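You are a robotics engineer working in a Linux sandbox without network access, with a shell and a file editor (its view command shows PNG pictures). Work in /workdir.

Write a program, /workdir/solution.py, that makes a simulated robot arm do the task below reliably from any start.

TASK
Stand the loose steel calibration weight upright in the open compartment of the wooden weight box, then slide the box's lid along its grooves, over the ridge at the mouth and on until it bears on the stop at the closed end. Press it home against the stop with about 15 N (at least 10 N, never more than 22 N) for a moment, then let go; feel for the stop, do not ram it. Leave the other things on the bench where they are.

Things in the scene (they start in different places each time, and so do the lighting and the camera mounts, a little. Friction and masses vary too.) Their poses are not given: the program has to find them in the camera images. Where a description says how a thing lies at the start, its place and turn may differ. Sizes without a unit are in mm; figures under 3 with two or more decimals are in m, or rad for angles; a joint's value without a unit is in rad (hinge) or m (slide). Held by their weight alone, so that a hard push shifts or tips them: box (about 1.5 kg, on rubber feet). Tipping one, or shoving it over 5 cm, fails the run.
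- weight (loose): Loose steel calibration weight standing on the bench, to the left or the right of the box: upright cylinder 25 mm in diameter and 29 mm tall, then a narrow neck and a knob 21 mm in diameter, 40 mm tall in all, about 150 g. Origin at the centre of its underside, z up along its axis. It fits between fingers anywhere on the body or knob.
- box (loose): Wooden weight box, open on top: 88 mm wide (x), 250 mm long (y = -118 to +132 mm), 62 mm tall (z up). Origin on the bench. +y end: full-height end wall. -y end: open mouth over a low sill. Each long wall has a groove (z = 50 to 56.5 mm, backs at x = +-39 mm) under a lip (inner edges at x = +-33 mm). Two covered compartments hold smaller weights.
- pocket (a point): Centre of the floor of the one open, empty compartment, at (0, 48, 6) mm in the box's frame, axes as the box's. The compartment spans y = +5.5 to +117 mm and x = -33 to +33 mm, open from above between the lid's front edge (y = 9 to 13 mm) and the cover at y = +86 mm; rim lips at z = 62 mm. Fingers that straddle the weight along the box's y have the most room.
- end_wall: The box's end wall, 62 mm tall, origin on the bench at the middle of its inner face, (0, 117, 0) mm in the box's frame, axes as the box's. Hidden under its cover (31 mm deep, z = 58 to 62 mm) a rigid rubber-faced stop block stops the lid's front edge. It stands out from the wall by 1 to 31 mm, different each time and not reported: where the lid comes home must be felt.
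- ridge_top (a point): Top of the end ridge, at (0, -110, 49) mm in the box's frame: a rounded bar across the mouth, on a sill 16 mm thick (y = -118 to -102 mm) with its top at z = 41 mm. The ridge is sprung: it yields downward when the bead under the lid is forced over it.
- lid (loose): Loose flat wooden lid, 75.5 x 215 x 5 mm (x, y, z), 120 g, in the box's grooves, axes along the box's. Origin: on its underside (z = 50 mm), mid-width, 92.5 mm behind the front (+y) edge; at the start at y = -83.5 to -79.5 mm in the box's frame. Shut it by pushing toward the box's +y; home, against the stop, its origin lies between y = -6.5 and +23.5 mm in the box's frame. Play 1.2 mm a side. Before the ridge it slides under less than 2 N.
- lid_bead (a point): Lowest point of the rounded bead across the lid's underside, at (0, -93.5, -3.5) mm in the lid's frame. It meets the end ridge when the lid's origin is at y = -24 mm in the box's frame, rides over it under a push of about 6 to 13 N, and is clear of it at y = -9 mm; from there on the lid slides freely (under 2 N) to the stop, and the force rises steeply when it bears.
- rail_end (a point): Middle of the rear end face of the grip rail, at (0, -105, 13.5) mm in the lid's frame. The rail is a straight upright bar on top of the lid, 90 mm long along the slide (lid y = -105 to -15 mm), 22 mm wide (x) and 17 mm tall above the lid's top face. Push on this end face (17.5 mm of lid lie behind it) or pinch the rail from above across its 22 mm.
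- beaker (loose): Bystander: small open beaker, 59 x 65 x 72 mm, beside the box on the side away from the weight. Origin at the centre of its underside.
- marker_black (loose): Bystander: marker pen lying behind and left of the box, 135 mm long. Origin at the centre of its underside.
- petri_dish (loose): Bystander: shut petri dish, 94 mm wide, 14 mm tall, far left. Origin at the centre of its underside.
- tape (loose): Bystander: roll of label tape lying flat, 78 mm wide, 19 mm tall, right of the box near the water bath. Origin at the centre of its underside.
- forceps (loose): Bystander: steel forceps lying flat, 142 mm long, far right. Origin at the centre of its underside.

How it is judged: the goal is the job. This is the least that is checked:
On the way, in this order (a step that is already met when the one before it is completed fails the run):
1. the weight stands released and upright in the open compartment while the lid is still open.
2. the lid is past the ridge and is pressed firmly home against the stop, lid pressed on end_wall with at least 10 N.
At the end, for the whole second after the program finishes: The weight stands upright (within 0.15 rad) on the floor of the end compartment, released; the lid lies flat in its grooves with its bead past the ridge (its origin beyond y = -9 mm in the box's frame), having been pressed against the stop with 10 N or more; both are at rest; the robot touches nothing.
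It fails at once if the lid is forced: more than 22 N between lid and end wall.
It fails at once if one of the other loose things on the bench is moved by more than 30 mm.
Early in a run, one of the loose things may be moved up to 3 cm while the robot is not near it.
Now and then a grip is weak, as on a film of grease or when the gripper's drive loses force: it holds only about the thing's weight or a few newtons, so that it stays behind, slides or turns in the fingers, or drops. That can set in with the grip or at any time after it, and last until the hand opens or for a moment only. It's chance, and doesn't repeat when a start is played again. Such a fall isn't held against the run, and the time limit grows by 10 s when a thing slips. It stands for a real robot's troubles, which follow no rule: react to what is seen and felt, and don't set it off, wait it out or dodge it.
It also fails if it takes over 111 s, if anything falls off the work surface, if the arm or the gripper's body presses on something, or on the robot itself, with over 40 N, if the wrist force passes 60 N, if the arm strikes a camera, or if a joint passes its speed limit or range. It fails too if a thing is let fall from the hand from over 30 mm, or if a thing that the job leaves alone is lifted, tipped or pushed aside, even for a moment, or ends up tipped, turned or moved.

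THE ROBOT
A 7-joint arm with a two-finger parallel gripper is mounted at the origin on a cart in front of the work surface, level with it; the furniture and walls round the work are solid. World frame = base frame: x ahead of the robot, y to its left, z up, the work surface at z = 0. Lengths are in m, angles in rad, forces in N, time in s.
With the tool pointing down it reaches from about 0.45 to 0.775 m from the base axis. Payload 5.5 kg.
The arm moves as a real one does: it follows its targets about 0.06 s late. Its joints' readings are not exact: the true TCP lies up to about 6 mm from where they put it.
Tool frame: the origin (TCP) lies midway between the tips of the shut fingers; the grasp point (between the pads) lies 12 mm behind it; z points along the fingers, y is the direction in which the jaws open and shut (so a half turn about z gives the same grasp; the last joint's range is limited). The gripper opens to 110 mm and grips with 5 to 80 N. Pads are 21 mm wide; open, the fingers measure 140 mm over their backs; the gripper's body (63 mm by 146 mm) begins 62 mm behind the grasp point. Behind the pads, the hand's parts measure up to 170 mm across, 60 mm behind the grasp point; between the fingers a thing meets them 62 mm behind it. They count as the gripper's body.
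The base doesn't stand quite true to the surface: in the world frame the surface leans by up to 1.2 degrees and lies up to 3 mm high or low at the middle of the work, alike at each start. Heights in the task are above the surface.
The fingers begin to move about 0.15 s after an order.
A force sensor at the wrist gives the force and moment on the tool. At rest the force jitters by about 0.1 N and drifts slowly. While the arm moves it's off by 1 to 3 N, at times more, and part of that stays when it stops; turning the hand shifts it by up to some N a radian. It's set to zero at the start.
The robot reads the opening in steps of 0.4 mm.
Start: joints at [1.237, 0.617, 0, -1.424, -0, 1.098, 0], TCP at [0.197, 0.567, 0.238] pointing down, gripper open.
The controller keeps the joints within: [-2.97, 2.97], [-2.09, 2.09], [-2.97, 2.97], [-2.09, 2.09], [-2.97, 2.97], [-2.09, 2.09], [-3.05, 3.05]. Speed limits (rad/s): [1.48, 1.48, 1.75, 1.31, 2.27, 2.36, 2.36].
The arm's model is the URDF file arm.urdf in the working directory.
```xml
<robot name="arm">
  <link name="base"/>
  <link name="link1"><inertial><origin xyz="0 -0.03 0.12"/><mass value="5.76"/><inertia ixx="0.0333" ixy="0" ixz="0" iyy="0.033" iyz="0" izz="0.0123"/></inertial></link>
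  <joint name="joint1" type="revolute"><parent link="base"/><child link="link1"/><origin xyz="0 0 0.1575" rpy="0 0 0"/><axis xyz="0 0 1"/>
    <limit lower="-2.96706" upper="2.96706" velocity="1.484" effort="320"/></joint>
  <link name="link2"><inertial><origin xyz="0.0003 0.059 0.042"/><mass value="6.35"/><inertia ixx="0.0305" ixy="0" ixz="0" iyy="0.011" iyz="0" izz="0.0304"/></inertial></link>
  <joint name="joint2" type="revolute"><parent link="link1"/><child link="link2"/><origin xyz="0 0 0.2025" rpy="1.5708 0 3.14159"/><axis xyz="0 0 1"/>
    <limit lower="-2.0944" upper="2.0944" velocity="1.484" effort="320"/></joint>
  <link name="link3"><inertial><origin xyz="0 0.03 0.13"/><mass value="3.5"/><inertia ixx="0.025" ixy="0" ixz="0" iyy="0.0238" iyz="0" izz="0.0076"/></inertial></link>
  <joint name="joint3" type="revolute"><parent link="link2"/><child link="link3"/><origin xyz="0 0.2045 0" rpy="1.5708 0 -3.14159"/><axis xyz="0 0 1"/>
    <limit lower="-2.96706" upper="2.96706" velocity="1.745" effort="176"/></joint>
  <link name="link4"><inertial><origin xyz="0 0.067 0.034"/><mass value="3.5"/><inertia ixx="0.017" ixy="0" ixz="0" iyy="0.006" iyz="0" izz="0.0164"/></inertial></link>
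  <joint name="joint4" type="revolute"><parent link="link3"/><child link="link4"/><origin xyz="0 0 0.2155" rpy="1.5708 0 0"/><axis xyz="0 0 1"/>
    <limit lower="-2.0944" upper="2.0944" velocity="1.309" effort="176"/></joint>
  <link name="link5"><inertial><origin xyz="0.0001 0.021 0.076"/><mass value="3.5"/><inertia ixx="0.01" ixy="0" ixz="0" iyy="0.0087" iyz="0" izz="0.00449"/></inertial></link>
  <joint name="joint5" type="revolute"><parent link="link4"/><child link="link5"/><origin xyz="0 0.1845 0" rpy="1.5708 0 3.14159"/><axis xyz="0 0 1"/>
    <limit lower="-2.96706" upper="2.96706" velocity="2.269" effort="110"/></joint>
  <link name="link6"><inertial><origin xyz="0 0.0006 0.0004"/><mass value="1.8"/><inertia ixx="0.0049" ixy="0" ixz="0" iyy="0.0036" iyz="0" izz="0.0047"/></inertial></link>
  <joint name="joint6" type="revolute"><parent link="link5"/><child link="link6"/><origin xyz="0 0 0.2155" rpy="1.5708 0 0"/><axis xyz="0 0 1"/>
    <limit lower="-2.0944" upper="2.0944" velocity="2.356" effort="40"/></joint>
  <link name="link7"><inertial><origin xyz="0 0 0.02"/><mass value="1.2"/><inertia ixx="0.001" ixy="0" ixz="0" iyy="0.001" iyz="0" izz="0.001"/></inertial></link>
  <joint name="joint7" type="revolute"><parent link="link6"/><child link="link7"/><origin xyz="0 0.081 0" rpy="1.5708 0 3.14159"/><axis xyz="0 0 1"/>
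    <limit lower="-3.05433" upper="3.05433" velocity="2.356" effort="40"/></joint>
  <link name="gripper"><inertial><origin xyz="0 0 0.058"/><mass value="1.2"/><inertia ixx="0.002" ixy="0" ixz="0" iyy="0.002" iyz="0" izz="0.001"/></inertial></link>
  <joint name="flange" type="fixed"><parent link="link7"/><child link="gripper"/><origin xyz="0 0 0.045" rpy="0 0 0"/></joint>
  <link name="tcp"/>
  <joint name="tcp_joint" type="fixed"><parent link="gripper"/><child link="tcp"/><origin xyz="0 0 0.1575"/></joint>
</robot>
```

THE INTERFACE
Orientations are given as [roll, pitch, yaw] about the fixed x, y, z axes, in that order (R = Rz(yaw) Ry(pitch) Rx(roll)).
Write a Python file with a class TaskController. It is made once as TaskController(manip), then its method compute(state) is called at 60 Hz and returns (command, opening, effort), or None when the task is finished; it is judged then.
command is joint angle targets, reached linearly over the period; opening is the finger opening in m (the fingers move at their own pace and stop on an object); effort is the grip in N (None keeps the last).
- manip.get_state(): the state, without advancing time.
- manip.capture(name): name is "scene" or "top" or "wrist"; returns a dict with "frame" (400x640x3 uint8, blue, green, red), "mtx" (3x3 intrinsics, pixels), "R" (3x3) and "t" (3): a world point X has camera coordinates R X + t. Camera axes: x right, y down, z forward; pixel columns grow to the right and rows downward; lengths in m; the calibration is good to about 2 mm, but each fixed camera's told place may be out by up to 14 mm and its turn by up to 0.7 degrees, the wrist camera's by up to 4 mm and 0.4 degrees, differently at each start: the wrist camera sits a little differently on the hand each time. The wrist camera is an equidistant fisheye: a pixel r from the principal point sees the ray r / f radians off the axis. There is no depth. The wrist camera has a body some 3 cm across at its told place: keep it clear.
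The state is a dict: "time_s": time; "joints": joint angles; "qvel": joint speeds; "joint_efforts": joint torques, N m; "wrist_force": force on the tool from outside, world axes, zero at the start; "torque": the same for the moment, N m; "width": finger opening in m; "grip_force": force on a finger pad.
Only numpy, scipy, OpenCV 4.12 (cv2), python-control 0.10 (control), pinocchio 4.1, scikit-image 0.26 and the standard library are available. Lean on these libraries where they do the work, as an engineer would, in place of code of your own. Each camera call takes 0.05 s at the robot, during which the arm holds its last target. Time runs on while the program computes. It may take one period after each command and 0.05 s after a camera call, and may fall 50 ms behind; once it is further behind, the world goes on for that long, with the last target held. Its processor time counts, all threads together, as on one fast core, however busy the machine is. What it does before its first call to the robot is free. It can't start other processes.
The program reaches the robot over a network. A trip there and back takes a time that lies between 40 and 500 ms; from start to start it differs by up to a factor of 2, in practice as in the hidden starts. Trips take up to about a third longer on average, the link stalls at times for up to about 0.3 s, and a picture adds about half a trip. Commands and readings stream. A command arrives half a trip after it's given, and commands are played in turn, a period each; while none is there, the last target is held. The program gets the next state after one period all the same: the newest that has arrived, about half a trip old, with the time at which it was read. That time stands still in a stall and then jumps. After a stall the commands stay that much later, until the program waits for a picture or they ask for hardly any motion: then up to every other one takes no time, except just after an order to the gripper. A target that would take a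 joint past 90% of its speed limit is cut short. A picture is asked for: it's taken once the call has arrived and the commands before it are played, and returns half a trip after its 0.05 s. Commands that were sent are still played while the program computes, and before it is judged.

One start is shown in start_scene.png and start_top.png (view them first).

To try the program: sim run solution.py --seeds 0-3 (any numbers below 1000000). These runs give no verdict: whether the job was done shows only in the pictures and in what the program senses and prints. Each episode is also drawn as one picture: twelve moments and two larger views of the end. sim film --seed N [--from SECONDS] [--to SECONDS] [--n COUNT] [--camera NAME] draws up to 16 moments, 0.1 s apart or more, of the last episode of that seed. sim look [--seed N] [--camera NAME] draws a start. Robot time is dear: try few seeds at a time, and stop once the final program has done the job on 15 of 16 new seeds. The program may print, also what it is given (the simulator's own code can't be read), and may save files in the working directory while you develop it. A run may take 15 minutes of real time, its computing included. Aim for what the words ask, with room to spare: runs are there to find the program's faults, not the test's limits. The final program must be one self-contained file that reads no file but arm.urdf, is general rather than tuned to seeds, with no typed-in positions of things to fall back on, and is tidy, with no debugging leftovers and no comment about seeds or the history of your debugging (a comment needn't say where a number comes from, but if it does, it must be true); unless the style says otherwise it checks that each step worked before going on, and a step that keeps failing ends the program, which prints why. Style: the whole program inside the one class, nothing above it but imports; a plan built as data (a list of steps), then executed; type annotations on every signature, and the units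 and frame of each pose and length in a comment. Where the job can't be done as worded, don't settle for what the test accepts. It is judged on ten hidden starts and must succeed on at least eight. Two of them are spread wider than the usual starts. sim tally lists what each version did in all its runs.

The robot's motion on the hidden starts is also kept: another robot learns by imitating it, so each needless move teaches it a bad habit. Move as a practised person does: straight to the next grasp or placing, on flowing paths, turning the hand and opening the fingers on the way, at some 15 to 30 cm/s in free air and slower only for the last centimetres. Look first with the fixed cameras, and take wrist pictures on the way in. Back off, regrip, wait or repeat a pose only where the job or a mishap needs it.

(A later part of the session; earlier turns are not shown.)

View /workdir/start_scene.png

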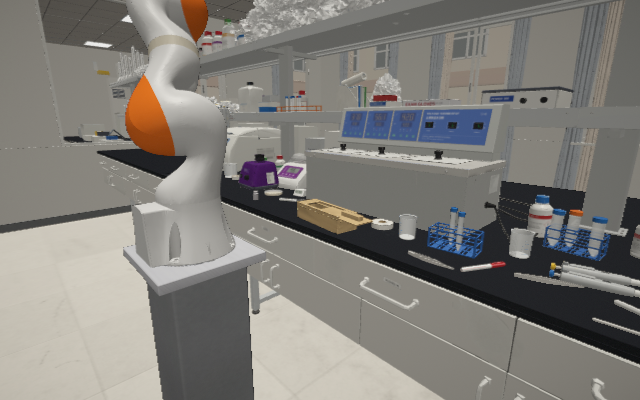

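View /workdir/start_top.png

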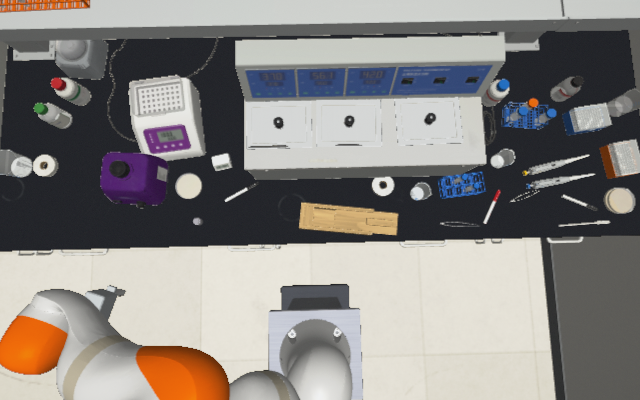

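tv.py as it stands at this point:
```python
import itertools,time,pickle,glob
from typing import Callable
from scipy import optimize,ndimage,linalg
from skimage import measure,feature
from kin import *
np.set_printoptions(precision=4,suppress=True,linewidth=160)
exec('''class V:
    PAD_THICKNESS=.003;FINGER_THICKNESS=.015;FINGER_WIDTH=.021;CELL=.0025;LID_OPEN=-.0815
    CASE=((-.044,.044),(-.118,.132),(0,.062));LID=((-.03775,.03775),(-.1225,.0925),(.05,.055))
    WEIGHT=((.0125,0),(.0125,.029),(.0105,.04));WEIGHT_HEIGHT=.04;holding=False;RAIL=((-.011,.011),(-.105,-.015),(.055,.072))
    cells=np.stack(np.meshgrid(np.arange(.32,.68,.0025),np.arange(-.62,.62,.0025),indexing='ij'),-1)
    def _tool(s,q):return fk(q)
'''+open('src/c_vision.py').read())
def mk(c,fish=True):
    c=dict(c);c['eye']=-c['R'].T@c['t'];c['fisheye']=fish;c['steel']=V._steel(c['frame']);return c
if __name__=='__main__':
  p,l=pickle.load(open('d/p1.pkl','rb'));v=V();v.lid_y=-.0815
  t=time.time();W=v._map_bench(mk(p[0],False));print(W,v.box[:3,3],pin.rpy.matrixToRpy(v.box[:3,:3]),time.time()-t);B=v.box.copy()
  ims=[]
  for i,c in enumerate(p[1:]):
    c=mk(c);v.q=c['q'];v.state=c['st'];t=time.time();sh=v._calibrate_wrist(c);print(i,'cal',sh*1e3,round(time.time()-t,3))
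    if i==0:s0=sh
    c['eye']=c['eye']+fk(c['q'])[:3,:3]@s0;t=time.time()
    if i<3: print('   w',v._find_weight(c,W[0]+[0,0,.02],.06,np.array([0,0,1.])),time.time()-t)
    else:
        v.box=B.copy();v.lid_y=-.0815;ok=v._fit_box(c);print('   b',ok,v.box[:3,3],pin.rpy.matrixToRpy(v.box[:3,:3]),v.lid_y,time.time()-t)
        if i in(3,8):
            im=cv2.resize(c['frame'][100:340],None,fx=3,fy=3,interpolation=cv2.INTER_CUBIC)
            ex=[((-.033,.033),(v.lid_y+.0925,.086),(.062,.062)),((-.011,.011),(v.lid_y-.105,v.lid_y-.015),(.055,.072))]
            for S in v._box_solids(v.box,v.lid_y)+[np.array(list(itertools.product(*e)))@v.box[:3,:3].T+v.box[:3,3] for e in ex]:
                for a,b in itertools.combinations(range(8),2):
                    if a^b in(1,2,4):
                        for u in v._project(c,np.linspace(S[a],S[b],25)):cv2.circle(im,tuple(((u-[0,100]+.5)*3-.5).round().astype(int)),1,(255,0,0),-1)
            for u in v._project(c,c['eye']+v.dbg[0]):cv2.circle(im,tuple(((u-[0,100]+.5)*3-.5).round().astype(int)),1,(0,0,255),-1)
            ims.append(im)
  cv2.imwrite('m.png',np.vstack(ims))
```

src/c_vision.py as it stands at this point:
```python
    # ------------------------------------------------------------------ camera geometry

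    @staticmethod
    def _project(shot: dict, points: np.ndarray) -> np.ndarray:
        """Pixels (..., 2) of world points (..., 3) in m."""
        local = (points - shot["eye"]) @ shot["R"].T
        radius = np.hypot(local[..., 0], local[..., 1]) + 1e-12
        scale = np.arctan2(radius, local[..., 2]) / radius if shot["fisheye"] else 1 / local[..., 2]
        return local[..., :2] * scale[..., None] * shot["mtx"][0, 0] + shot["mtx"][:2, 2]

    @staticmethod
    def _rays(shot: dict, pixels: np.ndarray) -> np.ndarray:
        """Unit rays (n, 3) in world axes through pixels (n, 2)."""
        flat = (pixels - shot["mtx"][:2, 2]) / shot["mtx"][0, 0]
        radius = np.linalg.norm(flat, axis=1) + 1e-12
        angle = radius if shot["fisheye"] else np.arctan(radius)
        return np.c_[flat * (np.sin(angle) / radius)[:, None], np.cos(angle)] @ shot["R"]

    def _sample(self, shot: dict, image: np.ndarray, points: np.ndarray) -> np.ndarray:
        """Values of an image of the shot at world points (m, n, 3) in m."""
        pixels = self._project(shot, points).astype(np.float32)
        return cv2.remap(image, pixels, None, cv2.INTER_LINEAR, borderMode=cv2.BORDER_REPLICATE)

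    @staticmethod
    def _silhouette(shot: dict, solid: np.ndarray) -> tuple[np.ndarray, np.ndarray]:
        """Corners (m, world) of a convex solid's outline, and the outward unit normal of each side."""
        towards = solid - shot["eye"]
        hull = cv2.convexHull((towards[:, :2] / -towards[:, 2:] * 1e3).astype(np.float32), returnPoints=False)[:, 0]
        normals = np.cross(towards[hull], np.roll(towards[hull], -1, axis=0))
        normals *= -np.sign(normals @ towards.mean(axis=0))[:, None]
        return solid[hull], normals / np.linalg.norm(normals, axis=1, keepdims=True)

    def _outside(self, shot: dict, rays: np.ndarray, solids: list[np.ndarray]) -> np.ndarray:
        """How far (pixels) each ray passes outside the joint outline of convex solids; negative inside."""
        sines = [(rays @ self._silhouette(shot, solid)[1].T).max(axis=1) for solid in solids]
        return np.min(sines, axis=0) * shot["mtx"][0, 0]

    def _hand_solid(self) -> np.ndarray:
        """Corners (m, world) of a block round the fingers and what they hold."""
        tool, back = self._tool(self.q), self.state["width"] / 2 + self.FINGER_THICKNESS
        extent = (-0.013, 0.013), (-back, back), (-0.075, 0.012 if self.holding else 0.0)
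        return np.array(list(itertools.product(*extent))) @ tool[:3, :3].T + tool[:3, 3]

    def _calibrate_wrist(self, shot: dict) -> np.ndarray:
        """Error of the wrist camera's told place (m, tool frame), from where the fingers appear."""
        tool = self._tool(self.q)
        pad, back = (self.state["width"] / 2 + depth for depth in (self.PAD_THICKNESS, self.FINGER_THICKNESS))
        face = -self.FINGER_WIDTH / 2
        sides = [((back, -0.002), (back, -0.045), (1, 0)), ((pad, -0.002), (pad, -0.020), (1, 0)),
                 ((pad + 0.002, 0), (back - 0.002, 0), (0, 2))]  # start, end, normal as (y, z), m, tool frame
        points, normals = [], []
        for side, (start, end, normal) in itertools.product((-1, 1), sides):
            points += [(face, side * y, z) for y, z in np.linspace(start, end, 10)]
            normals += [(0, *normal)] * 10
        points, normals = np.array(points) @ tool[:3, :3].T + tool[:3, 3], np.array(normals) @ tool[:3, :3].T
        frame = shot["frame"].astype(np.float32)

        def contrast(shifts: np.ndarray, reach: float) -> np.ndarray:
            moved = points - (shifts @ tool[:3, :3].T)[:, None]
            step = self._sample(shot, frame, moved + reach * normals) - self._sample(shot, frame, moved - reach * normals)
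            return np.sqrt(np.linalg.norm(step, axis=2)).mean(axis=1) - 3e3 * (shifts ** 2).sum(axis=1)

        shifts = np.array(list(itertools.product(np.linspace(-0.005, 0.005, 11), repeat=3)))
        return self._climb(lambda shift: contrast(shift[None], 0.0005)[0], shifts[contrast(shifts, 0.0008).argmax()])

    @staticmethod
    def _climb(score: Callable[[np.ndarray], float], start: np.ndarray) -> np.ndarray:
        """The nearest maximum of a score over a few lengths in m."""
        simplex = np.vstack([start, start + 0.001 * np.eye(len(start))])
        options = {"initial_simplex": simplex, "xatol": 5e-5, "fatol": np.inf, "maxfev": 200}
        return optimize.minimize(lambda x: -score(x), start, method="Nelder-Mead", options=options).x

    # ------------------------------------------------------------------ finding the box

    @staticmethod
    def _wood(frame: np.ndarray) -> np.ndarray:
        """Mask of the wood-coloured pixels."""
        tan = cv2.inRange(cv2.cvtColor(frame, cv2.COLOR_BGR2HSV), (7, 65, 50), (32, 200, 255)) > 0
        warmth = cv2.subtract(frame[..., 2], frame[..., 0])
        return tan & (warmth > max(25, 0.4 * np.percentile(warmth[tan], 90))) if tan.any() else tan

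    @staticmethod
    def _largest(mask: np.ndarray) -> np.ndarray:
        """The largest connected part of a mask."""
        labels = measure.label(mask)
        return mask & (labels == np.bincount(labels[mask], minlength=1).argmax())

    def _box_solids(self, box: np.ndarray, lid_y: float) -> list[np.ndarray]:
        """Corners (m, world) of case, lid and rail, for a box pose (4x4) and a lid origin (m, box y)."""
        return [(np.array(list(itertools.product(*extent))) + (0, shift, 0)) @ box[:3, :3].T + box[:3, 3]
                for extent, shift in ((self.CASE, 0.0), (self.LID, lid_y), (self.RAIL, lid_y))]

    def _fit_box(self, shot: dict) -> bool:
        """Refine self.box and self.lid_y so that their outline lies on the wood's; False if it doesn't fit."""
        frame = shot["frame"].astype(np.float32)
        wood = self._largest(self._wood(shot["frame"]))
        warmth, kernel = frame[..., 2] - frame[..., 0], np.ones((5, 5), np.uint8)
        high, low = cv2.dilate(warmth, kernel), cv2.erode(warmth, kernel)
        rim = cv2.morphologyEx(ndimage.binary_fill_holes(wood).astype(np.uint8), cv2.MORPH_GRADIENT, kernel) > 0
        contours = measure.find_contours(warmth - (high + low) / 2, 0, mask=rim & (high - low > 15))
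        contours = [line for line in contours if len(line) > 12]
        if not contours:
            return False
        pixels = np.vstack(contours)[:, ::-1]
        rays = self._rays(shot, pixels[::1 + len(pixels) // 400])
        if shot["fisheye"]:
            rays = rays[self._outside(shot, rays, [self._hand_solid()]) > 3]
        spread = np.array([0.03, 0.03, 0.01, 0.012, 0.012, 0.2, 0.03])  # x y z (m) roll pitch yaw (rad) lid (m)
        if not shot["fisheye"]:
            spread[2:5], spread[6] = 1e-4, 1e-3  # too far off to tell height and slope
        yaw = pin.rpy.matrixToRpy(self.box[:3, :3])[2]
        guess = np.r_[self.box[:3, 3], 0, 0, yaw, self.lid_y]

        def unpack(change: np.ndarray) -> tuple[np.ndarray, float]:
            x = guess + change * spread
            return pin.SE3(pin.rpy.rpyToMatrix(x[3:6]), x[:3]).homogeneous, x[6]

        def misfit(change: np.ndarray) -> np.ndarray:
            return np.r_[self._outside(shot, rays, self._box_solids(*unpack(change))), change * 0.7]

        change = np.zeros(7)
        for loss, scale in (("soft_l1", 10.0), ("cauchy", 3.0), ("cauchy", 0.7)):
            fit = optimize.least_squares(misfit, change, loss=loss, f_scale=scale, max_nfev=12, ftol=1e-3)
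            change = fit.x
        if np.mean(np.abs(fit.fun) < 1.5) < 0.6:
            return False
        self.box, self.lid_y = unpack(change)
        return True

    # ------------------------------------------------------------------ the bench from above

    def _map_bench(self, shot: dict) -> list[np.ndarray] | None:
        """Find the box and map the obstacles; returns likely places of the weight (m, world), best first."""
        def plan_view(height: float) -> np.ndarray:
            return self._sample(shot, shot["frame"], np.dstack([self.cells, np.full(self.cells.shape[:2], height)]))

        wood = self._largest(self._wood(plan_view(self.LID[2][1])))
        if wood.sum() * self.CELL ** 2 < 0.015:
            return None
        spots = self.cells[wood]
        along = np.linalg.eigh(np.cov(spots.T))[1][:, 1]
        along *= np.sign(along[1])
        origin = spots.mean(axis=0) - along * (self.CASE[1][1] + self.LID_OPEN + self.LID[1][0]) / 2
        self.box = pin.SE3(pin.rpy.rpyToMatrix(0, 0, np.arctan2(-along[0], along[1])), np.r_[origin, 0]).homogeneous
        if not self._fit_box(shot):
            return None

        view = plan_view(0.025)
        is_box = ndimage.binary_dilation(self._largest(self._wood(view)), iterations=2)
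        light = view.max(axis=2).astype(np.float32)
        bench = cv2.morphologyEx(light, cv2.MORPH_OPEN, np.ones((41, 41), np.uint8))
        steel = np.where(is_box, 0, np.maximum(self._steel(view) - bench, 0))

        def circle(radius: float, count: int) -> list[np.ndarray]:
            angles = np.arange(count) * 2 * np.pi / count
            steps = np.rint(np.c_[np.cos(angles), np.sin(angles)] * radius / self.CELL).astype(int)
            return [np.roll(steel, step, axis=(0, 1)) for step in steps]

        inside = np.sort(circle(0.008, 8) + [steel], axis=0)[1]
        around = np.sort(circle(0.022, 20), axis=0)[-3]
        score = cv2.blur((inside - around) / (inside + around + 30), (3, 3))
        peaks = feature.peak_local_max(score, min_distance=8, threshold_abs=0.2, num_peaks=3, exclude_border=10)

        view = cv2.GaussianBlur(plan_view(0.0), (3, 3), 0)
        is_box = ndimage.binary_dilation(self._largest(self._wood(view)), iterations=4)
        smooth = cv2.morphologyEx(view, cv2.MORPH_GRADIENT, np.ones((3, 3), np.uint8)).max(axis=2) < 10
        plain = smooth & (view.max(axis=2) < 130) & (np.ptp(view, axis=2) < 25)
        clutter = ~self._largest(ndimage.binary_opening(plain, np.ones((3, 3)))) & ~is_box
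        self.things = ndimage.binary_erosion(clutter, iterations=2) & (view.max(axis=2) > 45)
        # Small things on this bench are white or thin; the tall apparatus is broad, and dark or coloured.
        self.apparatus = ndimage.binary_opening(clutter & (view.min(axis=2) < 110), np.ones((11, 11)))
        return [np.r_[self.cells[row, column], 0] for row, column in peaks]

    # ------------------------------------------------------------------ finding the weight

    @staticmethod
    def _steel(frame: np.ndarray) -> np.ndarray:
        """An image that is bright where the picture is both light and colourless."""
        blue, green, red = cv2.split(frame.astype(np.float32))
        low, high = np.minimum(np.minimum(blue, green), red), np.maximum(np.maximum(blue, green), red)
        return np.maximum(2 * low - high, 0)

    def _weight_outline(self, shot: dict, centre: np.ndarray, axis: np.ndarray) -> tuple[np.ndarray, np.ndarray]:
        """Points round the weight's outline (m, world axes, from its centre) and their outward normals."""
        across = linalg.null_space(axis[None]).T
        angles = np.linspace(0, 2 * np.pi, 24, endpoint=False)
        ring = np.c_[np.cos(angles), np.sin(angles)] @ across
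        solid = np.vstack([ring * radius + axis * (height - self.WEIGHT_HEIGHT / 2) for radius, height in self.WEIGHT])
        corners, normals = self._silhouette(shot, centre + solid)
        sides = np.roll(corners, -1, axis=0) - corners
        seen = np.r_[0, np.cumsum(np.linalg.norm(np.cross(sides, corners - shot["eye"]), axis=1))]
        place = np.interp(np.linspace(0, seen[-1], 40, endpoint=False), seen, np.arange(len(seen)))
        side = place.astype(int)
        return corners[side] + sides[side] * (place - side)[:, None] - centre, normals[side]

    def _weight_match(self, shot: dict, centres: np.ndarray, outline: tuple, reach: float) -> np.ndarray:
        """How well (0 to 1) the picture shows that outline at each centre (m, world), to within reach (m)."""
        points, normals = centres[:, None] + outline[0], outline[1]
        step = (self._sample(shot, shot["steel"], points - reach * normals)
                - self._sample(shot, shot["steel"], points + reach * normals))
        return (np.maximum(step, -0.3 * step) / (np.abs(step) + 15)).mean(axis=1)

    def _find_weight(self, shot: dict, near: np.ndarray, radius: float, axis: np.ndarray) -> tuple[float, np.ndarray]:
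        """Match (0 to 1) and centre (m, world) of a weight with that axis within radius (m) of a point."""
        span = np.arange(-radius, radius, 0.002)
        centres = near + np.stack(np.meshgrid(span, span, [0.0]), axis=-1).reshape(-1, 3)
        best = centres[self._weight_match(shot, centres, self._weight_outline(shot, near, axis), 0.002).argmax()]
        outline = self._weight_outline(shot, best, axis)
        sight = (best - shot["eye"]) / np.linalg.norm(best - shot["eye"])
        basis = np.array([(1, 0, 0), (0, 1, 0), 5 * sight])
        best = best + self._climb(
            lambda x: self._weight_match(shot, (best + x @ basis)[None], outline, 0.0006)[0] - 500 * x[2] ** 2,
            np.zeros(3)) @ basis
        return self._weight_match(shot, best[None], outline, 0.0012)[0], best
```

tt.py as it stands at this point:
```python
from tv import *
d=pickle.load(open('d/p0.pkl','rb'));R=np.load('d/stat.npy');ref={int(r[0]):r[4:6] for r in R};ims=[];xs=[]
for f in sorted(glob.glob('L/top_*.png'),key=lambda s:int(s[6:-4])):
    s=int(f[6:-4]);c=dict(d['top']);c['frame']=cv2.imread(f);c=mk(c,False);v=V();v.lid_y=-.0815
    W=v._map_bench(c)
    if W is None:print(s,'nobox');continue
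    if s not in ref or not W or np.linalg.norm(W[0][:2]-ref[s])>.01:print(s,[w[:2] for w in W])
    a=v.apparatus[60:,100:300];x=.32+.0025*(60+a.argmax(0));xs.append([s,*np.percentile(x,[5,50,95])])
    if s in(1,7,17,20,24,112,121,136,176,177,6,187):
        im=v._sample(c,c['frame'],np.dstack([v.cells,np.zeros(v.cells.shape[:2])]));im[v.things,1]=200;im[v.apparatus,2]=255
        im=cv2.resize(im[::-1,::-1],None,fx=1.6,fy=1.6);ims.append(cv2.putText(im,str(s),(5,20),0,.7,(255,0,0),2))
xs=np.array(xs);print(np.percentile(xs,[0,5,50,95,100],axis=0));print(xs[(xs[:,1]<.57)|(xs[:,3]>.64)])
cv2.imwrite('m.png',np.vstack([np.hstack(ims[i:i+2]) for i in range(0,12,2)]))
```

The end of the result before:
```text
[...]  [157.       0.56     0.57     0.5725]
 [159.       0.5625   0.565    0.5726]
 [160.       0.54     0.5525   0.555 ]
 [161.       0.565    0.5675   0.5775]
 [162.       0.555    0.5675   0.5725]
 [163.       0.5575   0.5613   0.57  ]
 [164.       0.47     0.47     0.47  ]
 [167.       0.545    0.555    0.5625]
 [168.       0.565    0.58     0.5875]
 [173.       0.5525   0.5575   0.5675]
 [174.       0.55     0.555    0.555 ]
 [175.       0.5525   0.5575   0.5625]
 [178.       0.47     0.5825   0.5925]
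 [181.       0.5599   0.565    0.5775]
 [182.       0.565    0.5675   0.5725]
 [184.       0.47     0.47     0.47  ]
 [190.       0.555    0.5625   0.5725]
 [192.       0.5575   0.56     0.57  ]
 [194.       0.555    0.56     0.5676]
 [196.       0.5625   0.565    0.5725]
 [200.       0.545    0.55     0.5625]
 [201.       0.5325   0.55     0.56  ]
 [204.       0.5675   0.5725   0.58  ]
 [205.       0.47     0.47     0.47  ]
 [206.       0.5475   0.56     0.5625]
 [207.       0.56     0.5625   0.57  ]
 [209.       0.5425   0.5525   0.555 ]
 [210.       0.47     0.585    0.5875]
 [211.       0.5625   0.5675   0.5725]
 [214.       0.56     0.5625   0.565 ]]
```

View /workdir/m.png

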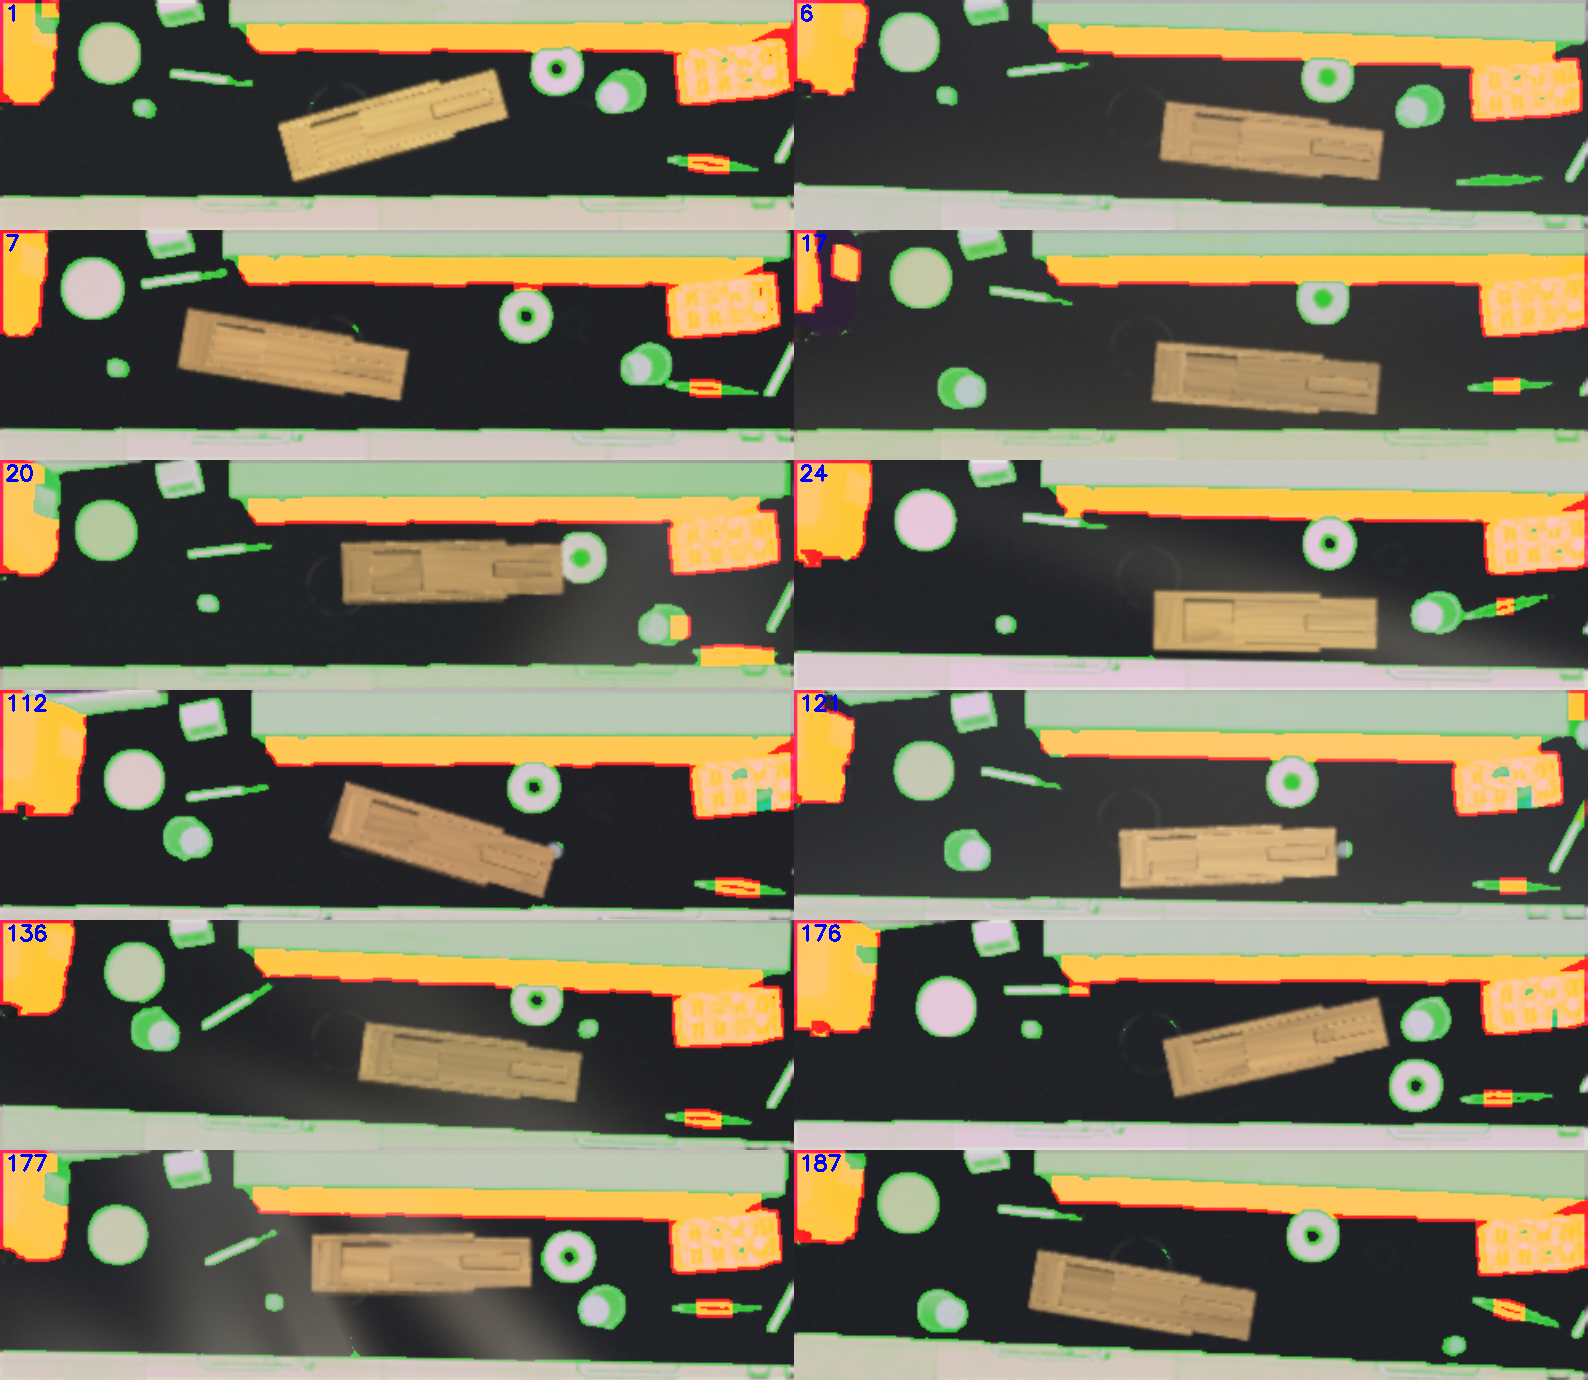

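```bash
cd /workdir; python -c "
import cv2,numpy as np
S=[151,158,165,197,106,154,164,184,205,163,134,178]
ims=[cv2.putText(cv2.resize(cv2.imread(f'L/top_{s}.png')[140:260,130:520],None,fx=2,fy=2),str(s),(5,20),0,.7,(0,0,255),2) for s in S]
cv2.imwrite('m.png',np.vstack([np.hstack(ims[i:i+2]) for i in range(0,12,2)]))
for s in S:
  a=cv2.imread(f'L/top_{s}.png');h=cv2.cvtColor(a,cv2.COLOR_BGR2HSV);print(s,a[245:275:10,220].tolist(),h[255:275:10,220].tolist(),a[160:185:4,300].tolist())
"
```

View /workdir/m.png

```text
151 [[202, 214, 214], [202, 214, 214], [202, 214, 215]] [[30, 14, 214], [28, 15, 215]] [[153, 157, 153], [152, 155, 152], [152, 155, 154], [68, 70, 71], [65, 68, 70], [65, 68, 70], [118, 168, 205]]
158 [[213, 222, 221], [220, 229, 229], [222, 230, 230]] [[30, 10, 229], [30, 9, 230]] [[205, 213, 210], [152, 158, 156], [97, 100, 100], [98, 101, 100], [92, 96, 95], [70, 73, 74], [69, 71, 74]]
165 [[213, 222, 224], [213, 222, 224], [214, 223, 225]] [[25, 13, 224], [25, 12, 225]] [[102, 105, 103], [102, 104, 102], [100, 102, 102], [61, 61, 62], [62, 62, 62], [61, 61, 63], [62, 61, 63]]
197 [[194, 218, 225], [203, 224, 231], [203, 224, 230]] [[23, 31, 231], [23, 30, 230]] [[203, 212, 211], [204, 212, 212], [108, 118, 122], [88, 95, 98], [88, 95, 98], [83, 90, 93], [67, 70, 72]]
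106 [[218, 224, 225], [221, 228, 228], [222, 229, 230]] [[30, 8, 228], [26, 9, 230]] [[201, 205, 203], [135, 140, 138], [121, 124, 120], [121, 123, 119], [124, 126, 122], [41, 37, 35], [40, 35, 35]]
154 [[208, 219, 220], [210, 220, 222], [210, 220, 222]] [[25, 14, 222], [25, 14, 222]] [[188, 196, 195], [138, 142, 141], [130, 133, 129], [129, 132, 128], [41, 38, 35], [42, 37, 36], [41, 36, 35]]
164 [[208, 222, 227], [216, 228, 232], [215, 228, 232]] [[23, 18, 232], [23, 19, 232]] [[197, 209, 212], [196, 209, 210], [114, 121, 122], [111, 115, 115], [110, 115, 115], [43, 39, 38], [41, 36, 36]]
184 [[57, 57, 57], [189, 204, 207], [192, 207, 211]] [[25, 22, 207], [24, 23, 211]] [[173, 182, 183], [172, 181, 181], [138, 146, 145], [116, 121, 120], [116, 121, 119], [105, 110, 108], [54, 55, 55]]
205 [[177, 189, 192], [178, 191, 193], [177, 191, 193]] [[26, 20, 193], [26, 21, 193]] [[118, 122, 119], [118, 121, 119], [117, 121, 118], [37, 33, 31], [34, 30, 29], [36, 31, 29], [36, 32, 32]]
163 [[39, 33, 33], [196, 208, 207], [199, 211, 212]] [[33, 15, 208], [28, 16, 212]] [[179, 186, 182], [179, 185, 182], [80, 81, 79], [76, 78, 75], [77, 79, 76], [38, 33, 32], [40, 36, 35]]
134 [[204, 219, 222], [211, 224, 226], [213, 225, 227]] [[26, 17, 226], [26, 16, 227]] [[196, 205, 201], [196, 206, 202], [104, 109, 108], [97, 100, 98], [97, 101, 99], [43, 38, 36], [42, 37, 35]]
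178 [[175, 186, 187], [187, 198, 199], [187, 199, 199]] [[28, 15, 199], [30, 15, 199]] [[72, 74, 73], [68, 70, 67], [68, 69, 67], [104, 108, 106], [37, 34, 32], [34, 32, 29], [36, 32, 30]]
```

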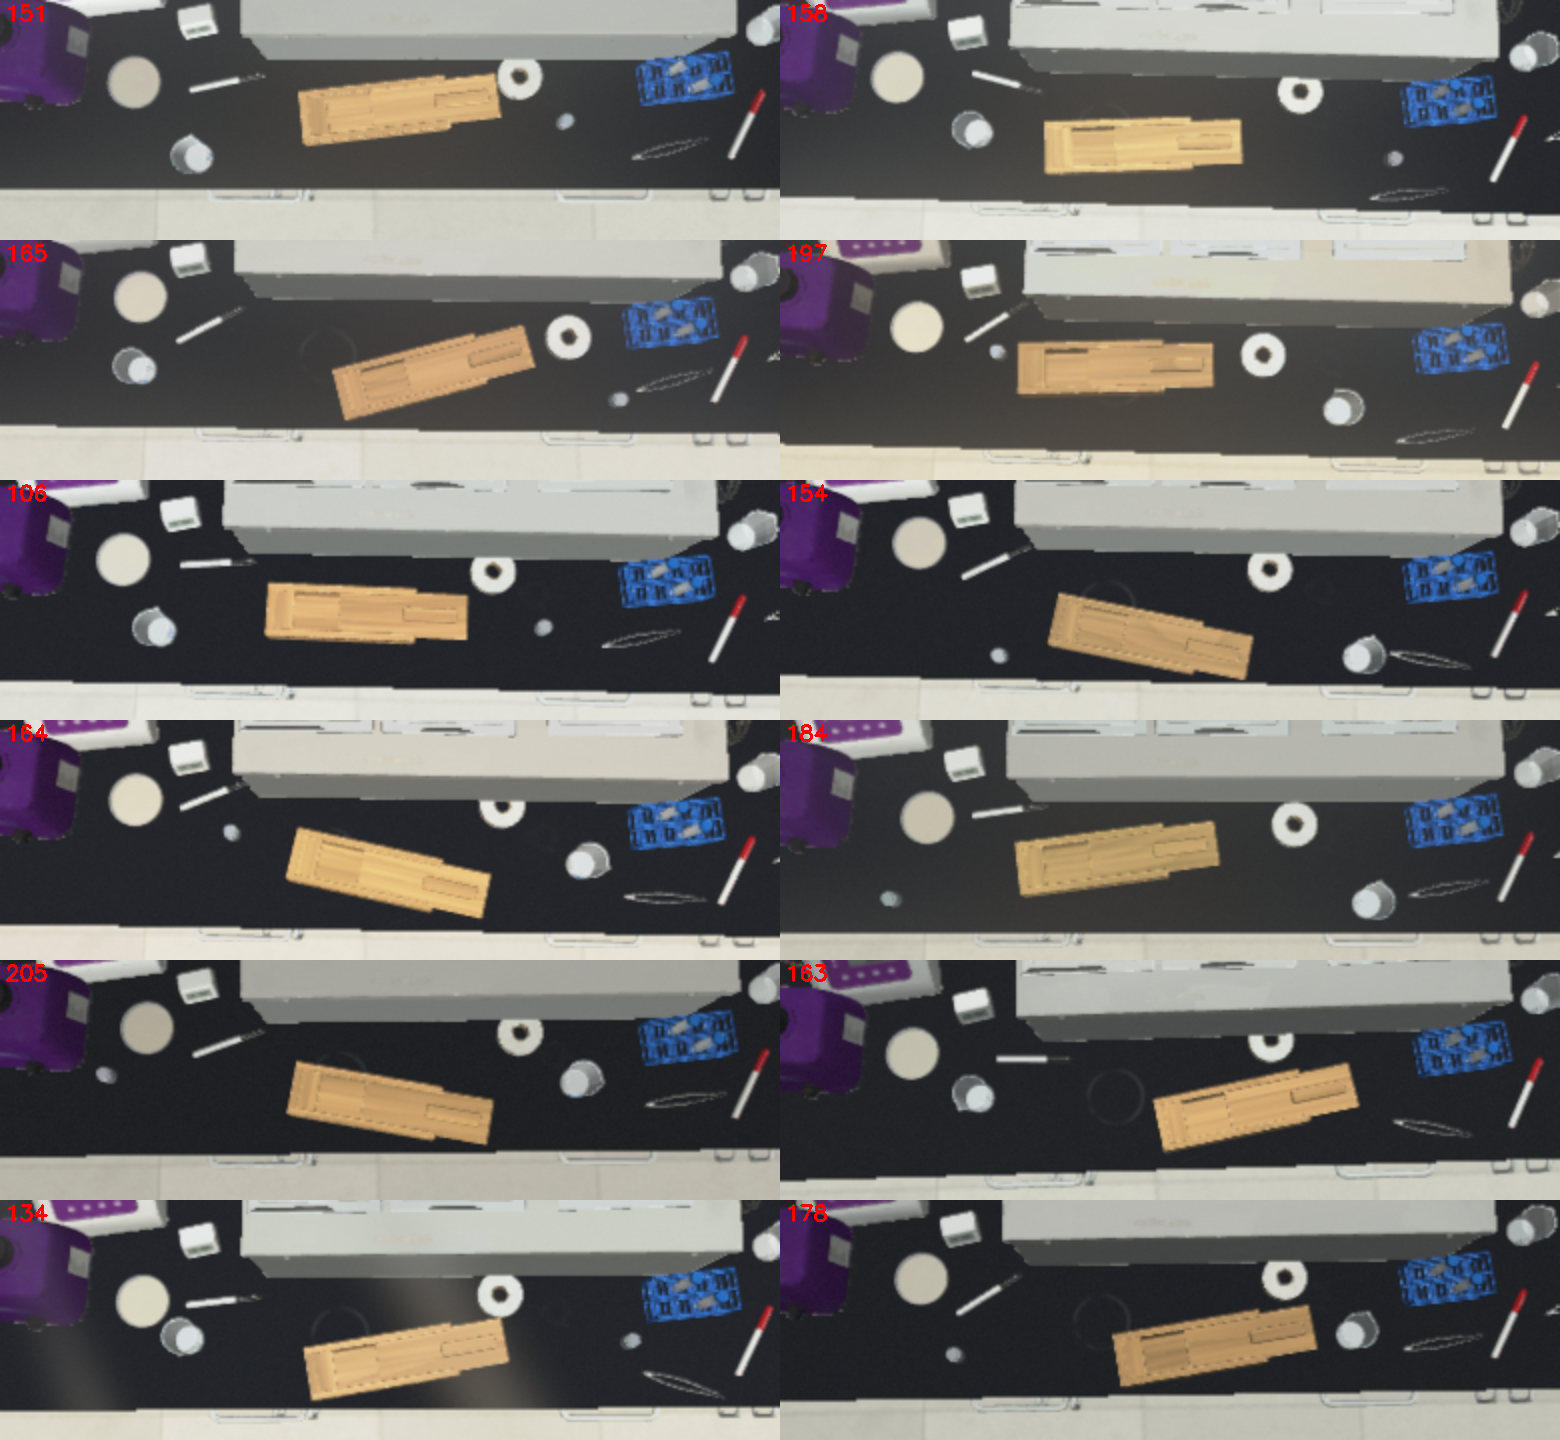

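```bash
cd /workdir; python - <<'E'
s=open('src/c_vision.py').read()
s=s.replace('''    def _largest(mask: np.ndarray) -> np.ndarray:
        """The largest connected part of a mask."""
        labels = measure.label(mask)
        return mask & (labels == np.bincount(labels[mask], minlength=1).argmax())
''','''    def _largest(mask: np.ndarray, within: np.ndarray | bool = True) -> np.ndarray:
        """The connected part of a mask that has the most pixels within a region."""
        labels = measure.label(mask)
        return mask & (labels == np.bincount(labels[mask & within], minlength=1).argmax())
''')
s=s.replace('''        wood = self._largest(self._wood(shot["frame"]))
''','''        expected = np.zeros(frame.shape[:2], np.uint8)
        corners = self._project(shot, np.vstack(self._box_solids(self.box, self.lid_y)))
        cv2.fillConvexPoly(expected, cv2.convexHull(corners.astype(np.int32)), 1)
        wood = self._largest(self._wood(shot["frame"]), expected > 0)
''')
s=s.replace("(np.ptp(view, axis=2) < 25)","(cv2.subtract(view[..., 0], view[..., 1]) < 12)")
a=s.index("        # Small things on this");b=s.index("        return [np.r_[self.cells[row")
s=s[:a]+'''        # The tall apparatus is what is broader than any loose thing and reaches to the back of the map.
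        broad = measure.label(cv2.morphologyEx(clutter.astype(np.uint8), cv2.MORPH_OPEN, np.ones((41, 41), np.uint8)))
        self.apparatus = (broad > 0) & ~np.isin(broad, broad[0])
'''.replace("and reaches to the back of the map","and is not the floor in front")+s[b:]
open('src/c_vision.py','w').write(s)
s=open('tt.py').read()
s=s.replace("print(xs[(xs[:,1]<.57)|(xs[:,3]>.64)])","print(xs[(xs[:,1]<.54)|(xs[:,3]>.64)]);print(np.sort(cl,axis=0)[:14]);print([(s,round(a,3)) for s,a in sorted(zip(ss,np.array(cl)[:,0]),key=lambda t:t[1])[:12]],[(s,round(a,3)) for s,a in sorted(zip(ss,np.array(cl)[:,2]),key=lambda t:t[1])[:6]])").replace("xs=[]","xs=[];cl=[];ss=[]").replace("    if s in(1,7,17,20,24,112,121,136,176,177,6,187)","""    dt=ndimage.distance_transform_edt(~v.apparatus)*.0025;g=lambda p:dt[int((p[0]-.32)/.0025),int((p[1]+.62)/.0025)]
    if W and s not in(112,163):cl.append([g(W[0]),g(v.box@[0,.048,0,1]),g(v.box@[0,-.21,0,1])]);ss.append(s)
    if s in(151,197,17,20,205,112,163,134,176,177,158,187)""")
open('tt.py','w').write(s)
E
python tt.py
```

View /workdir/m.png

```text
7 [array([0.46  , 0.4275]), array([0.5925, 0.38  ])]
17 []
20 [array([0.4525, 0.2875])]
23 [array([0.5075, 0.2525]), array([ 0.5125, -0.5175]), array([ 0.545 , -0.4825])]
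33 [array([0.475, 0.355]), array([ 0.5325, -0.5225])]
112 [array([ 0.5125, -0.565 ]), array([ 0.5425, -0.525 ])]
119 [array([ 0.46 , -0.415])]
136 [array([ 0.505, -0.295])]
159 [array([ 0.4075, -0.28  ])]
160 [array([ 0.435, -0.4  ])]
163 [array([ 0.55  , -0.5175]), array([0.5275, 0.2575])]
168 [array([ 0.4175, -0.44  ])]
174 [array([ 0.37 , -0.465])]
176 [array([0.505, 0.245]), array([0.565 , 0.2675])]
177 [array([0.4375, 0.1875]), array([ 0.5175, -0.53  ]), array([ 0.55 , -0.495])]
181 [array([0.515, 0.29 ]), array([0.5675, 0.325 ]), array([ 0.5   , -0.5475])]
187 [array([ 0.3725, -0.405 ]), array([0.58, 0.28]), array([ 0.5125, -0.5475])]
188 [array([ 0.41  , -0.4575]), array([ 0.5725, -0.51  ])]
192 [array([ 0.405 , -0.3175]), array([ 0.515 , -0.5625]), array([ 0.5475, -0.525 ])]
[[  0.       0.47     0.47     0.47  ]
 [  7.8      0.545    0.552    0.555 ]
 [141.       0.57     0.575    0.5775]
 [211.2      0.588    0.5925   0.595 ]
 [219.       0.5975   0.5975   0.6025]]
[[ 15.       0.47     0.47     0.47  ]
 [134.       0.47     0.47     0.47  ]
 [178.       0.47     0.47     0.47  ]
 [197.       0.5375   0.55     0.5575]
 [201.       0.5325   0.5463   0.56  ]
 [210.       0.47     0.47     0.47  ]]
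[[0.0364 0.0775 0.0575]
 [0.0382 0.0775 0.06  ]
 [0.0412 0.0779 0.06  ]
 [0.0425 0.0825 0.065 ]
 [0.0432 0.0825 0.065 ]
 [0.0432 0.0825 0.065 ]
 [0.0445 0.0825 0.065 ]
 [0.045  0.0825 0.065 ]
 [0.045  0.0825 0.065 ]
 [0.045  0.0825 0.065 ]
 [0.0478 0.085  0.065 ]
 [0.0501 0.085  0.065 ]
 [0.0522 0.0856 0.0673]
 [0.0525 0.0875 0.0675]]
[(102, np.float64(0.036)), (25, np.float64(0.038)), (130, np.float64(0.041)), (10, np.float64(0.042)), (119, np.float64(0.043)), (157, np.float64(0.043)), (186, np.float64(0.045)), (3, np.float64(0.045)), (31, np.float64(0.045)), (147, np.float64(0.045)), (155, np.float64(0.048)), (111, np.float64(0.05))] [(219, np.float64(0.058)), (142, np.float64(0.06)), (215, np.float64(0.06)), (9, np.float64(0.065)), (35, np.float64(0.065)), (127, np.float64(0.065))]
```

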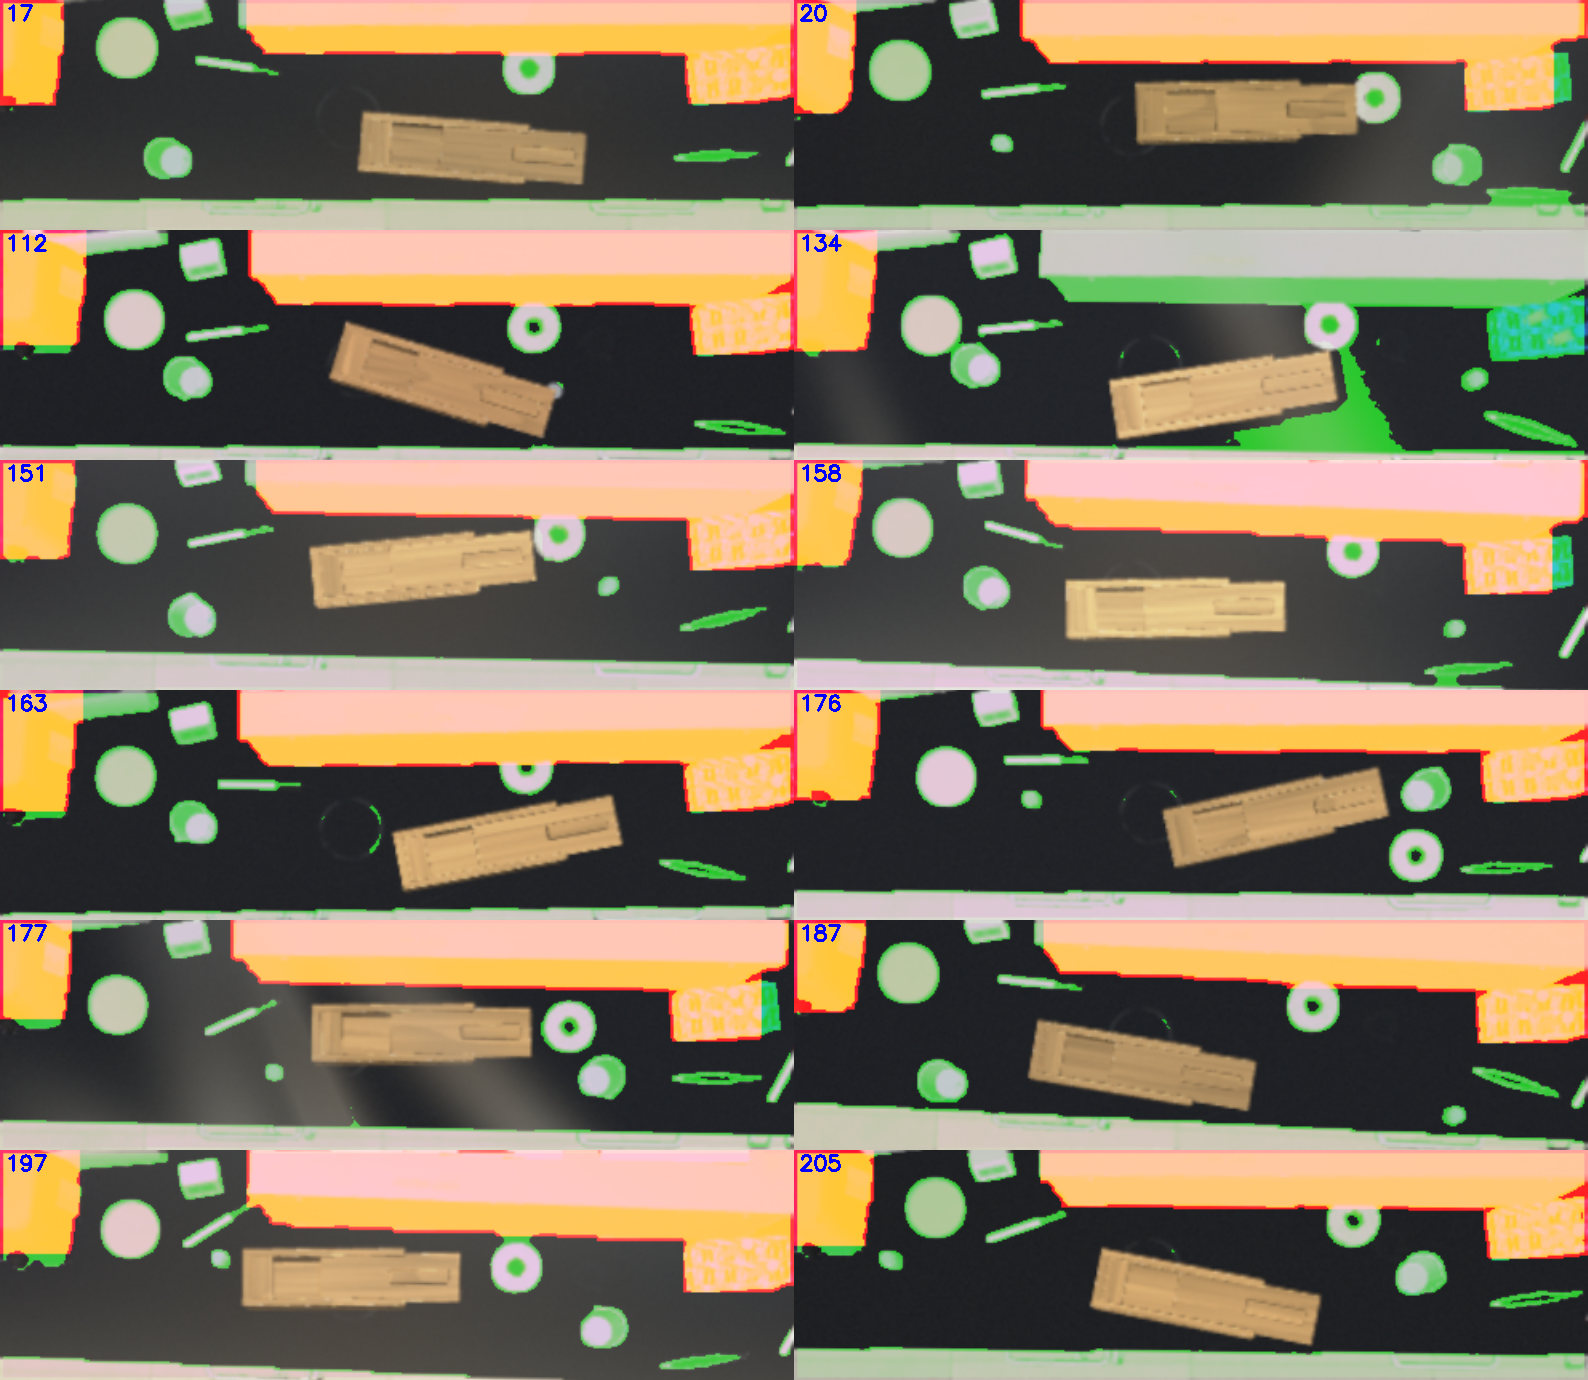

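```bash
cd /workdir; python - <<'E'
s=open('src/c_vision.py').read()
s=s.replace('''        clutter = ~self._largest(ndimage.binary_opening(plain, np.ones((3, 3)))) & ~is_box
''','''        patches = measure.label(ndimage.binary_opening(plain, np.ones((3, 3))))
        beside_box = patches[np.abs(self.cells[..., 0] - self.box[0, 3]) < 0.02]
        bare = (np.bincount(beside_box, minlength=patches.max() + 1) > 300)[patches] & (patches > 0)
        clutter = ~bare & ~is_box
''')
s=s.replace("        return [np.r_[self.cells[row, column], 0] for row, column in peaks]","        self.sc=[score[r,c] for r,c in peaks if not self.apparatus[r,c]]\n        return [np.r_[self.cells[row, column], 0] for row, column in peaks if not self.apparatus[row, column]]").replace("num_peaks=3","num_peaks=6")
open('src/c_vision.py','w').write(s)
s=open('tt.py').read()
s=s.replace("print(s,[w[:2] for w in W])","print(s,[w[:2] for w in W],np.round(v.sc,2))\n    SC.append((v.sc+[0,0])[:2])").replace("xs=[];","SC=[];xs=[];")+"\nSC=np.array(SC);print(np.sort(SC[:,0])[:15],np.sort(SC[:,1])[-10:])"
open('tt.py','w').write(s)
E
python tt.py | grep -v '^ \[0'
```

```text
7 [array([0.46  , 0.4275]), array([0.5925, 0.38  ])] [0.75 0.38]
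17 [] []
20 [array([0.4525, 0.2875])] [0.78]
23 [array([0.5075, 0.2525])] [0.77]
33 [array([0.475, 0.355])] [0.74]
112 [] []
119 [array([ 0.46 , -0.415])] [0.74]
136 [array([ 0.505, -0.295])] [0.73]
159 [array([ 0.4075, -0.28  ])] [0.75]
160 [array([ 0.435, -0.4  ])] [0.73]
163 [array([0.5275, 0.2575])] [0.27]
168 [array([ 0.4175, -0.44  ])] [0.71]
174 [array([ 0.37 , -0.465])] [0.59]
176 [array([0.505, 0.245]), array([0.565 , 0.2675])] [0.76 0.29]
177 [array([0.4375, 0.1875])] [0.67]
181 [array([0.515, 0.29 ]), array([0.5675, 0.325 ])] [0.74 0.26]
187 [array([ 0.3725, -0.405 ]), array([0.58, 0.28])] [0.74 0.34]
188 [array([ 0.41  , -0.4575])] [0.7]
192 [array([ 0.405 , -0.3175])] [0.75]
[[  0.       0.5325   0.5463   0.555 ]
 [  7.8      0.5475   0.5545   0.5575]
 [141.       0.57     0.575    0.5825]
 [211.2      0.588    0.5925   0.595 ]
 [219.       0.5975   0.5975   0.6025]]
[[197.       0.5375   0.55     0.5575]
 [201.       0.5325   0.5463   0.56  ]]
[[0.0364 0.0775 0.0575]
[(102, np.float64(0.036)), (25, np.float64(0.038)), (130, np.float64(0.041)), (10, np.float64(0.042)), (119, np.float64(0.043)), (157, np.float64(0.043)), (186, np.float64(0.045)), (3, np.float64(0.045)), (31, np.float64(0.045)), (147, np.float64(0.045)), (15, np.float64(0.047)), (155, np.float64(0.048))] [(219, np.float64(0.058)), (142, np.float64(0.06)), (215, np.float64(0.06)), (9, np.float64(0.065)), (35, np.float64(0.065)), (127, np.float64(0.065))]
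[0.     0.     0.2749 0.5949 0.6216 0.6253 0.6296 0.6431 0.6481 0.6488 0.6489 0.6492 0.65   0.6561 0.6562] [0.3786 0.3786 0.3846 0.4024 0.404  0.4044 0.4297 0.4441 0.4583 0.4636]
```

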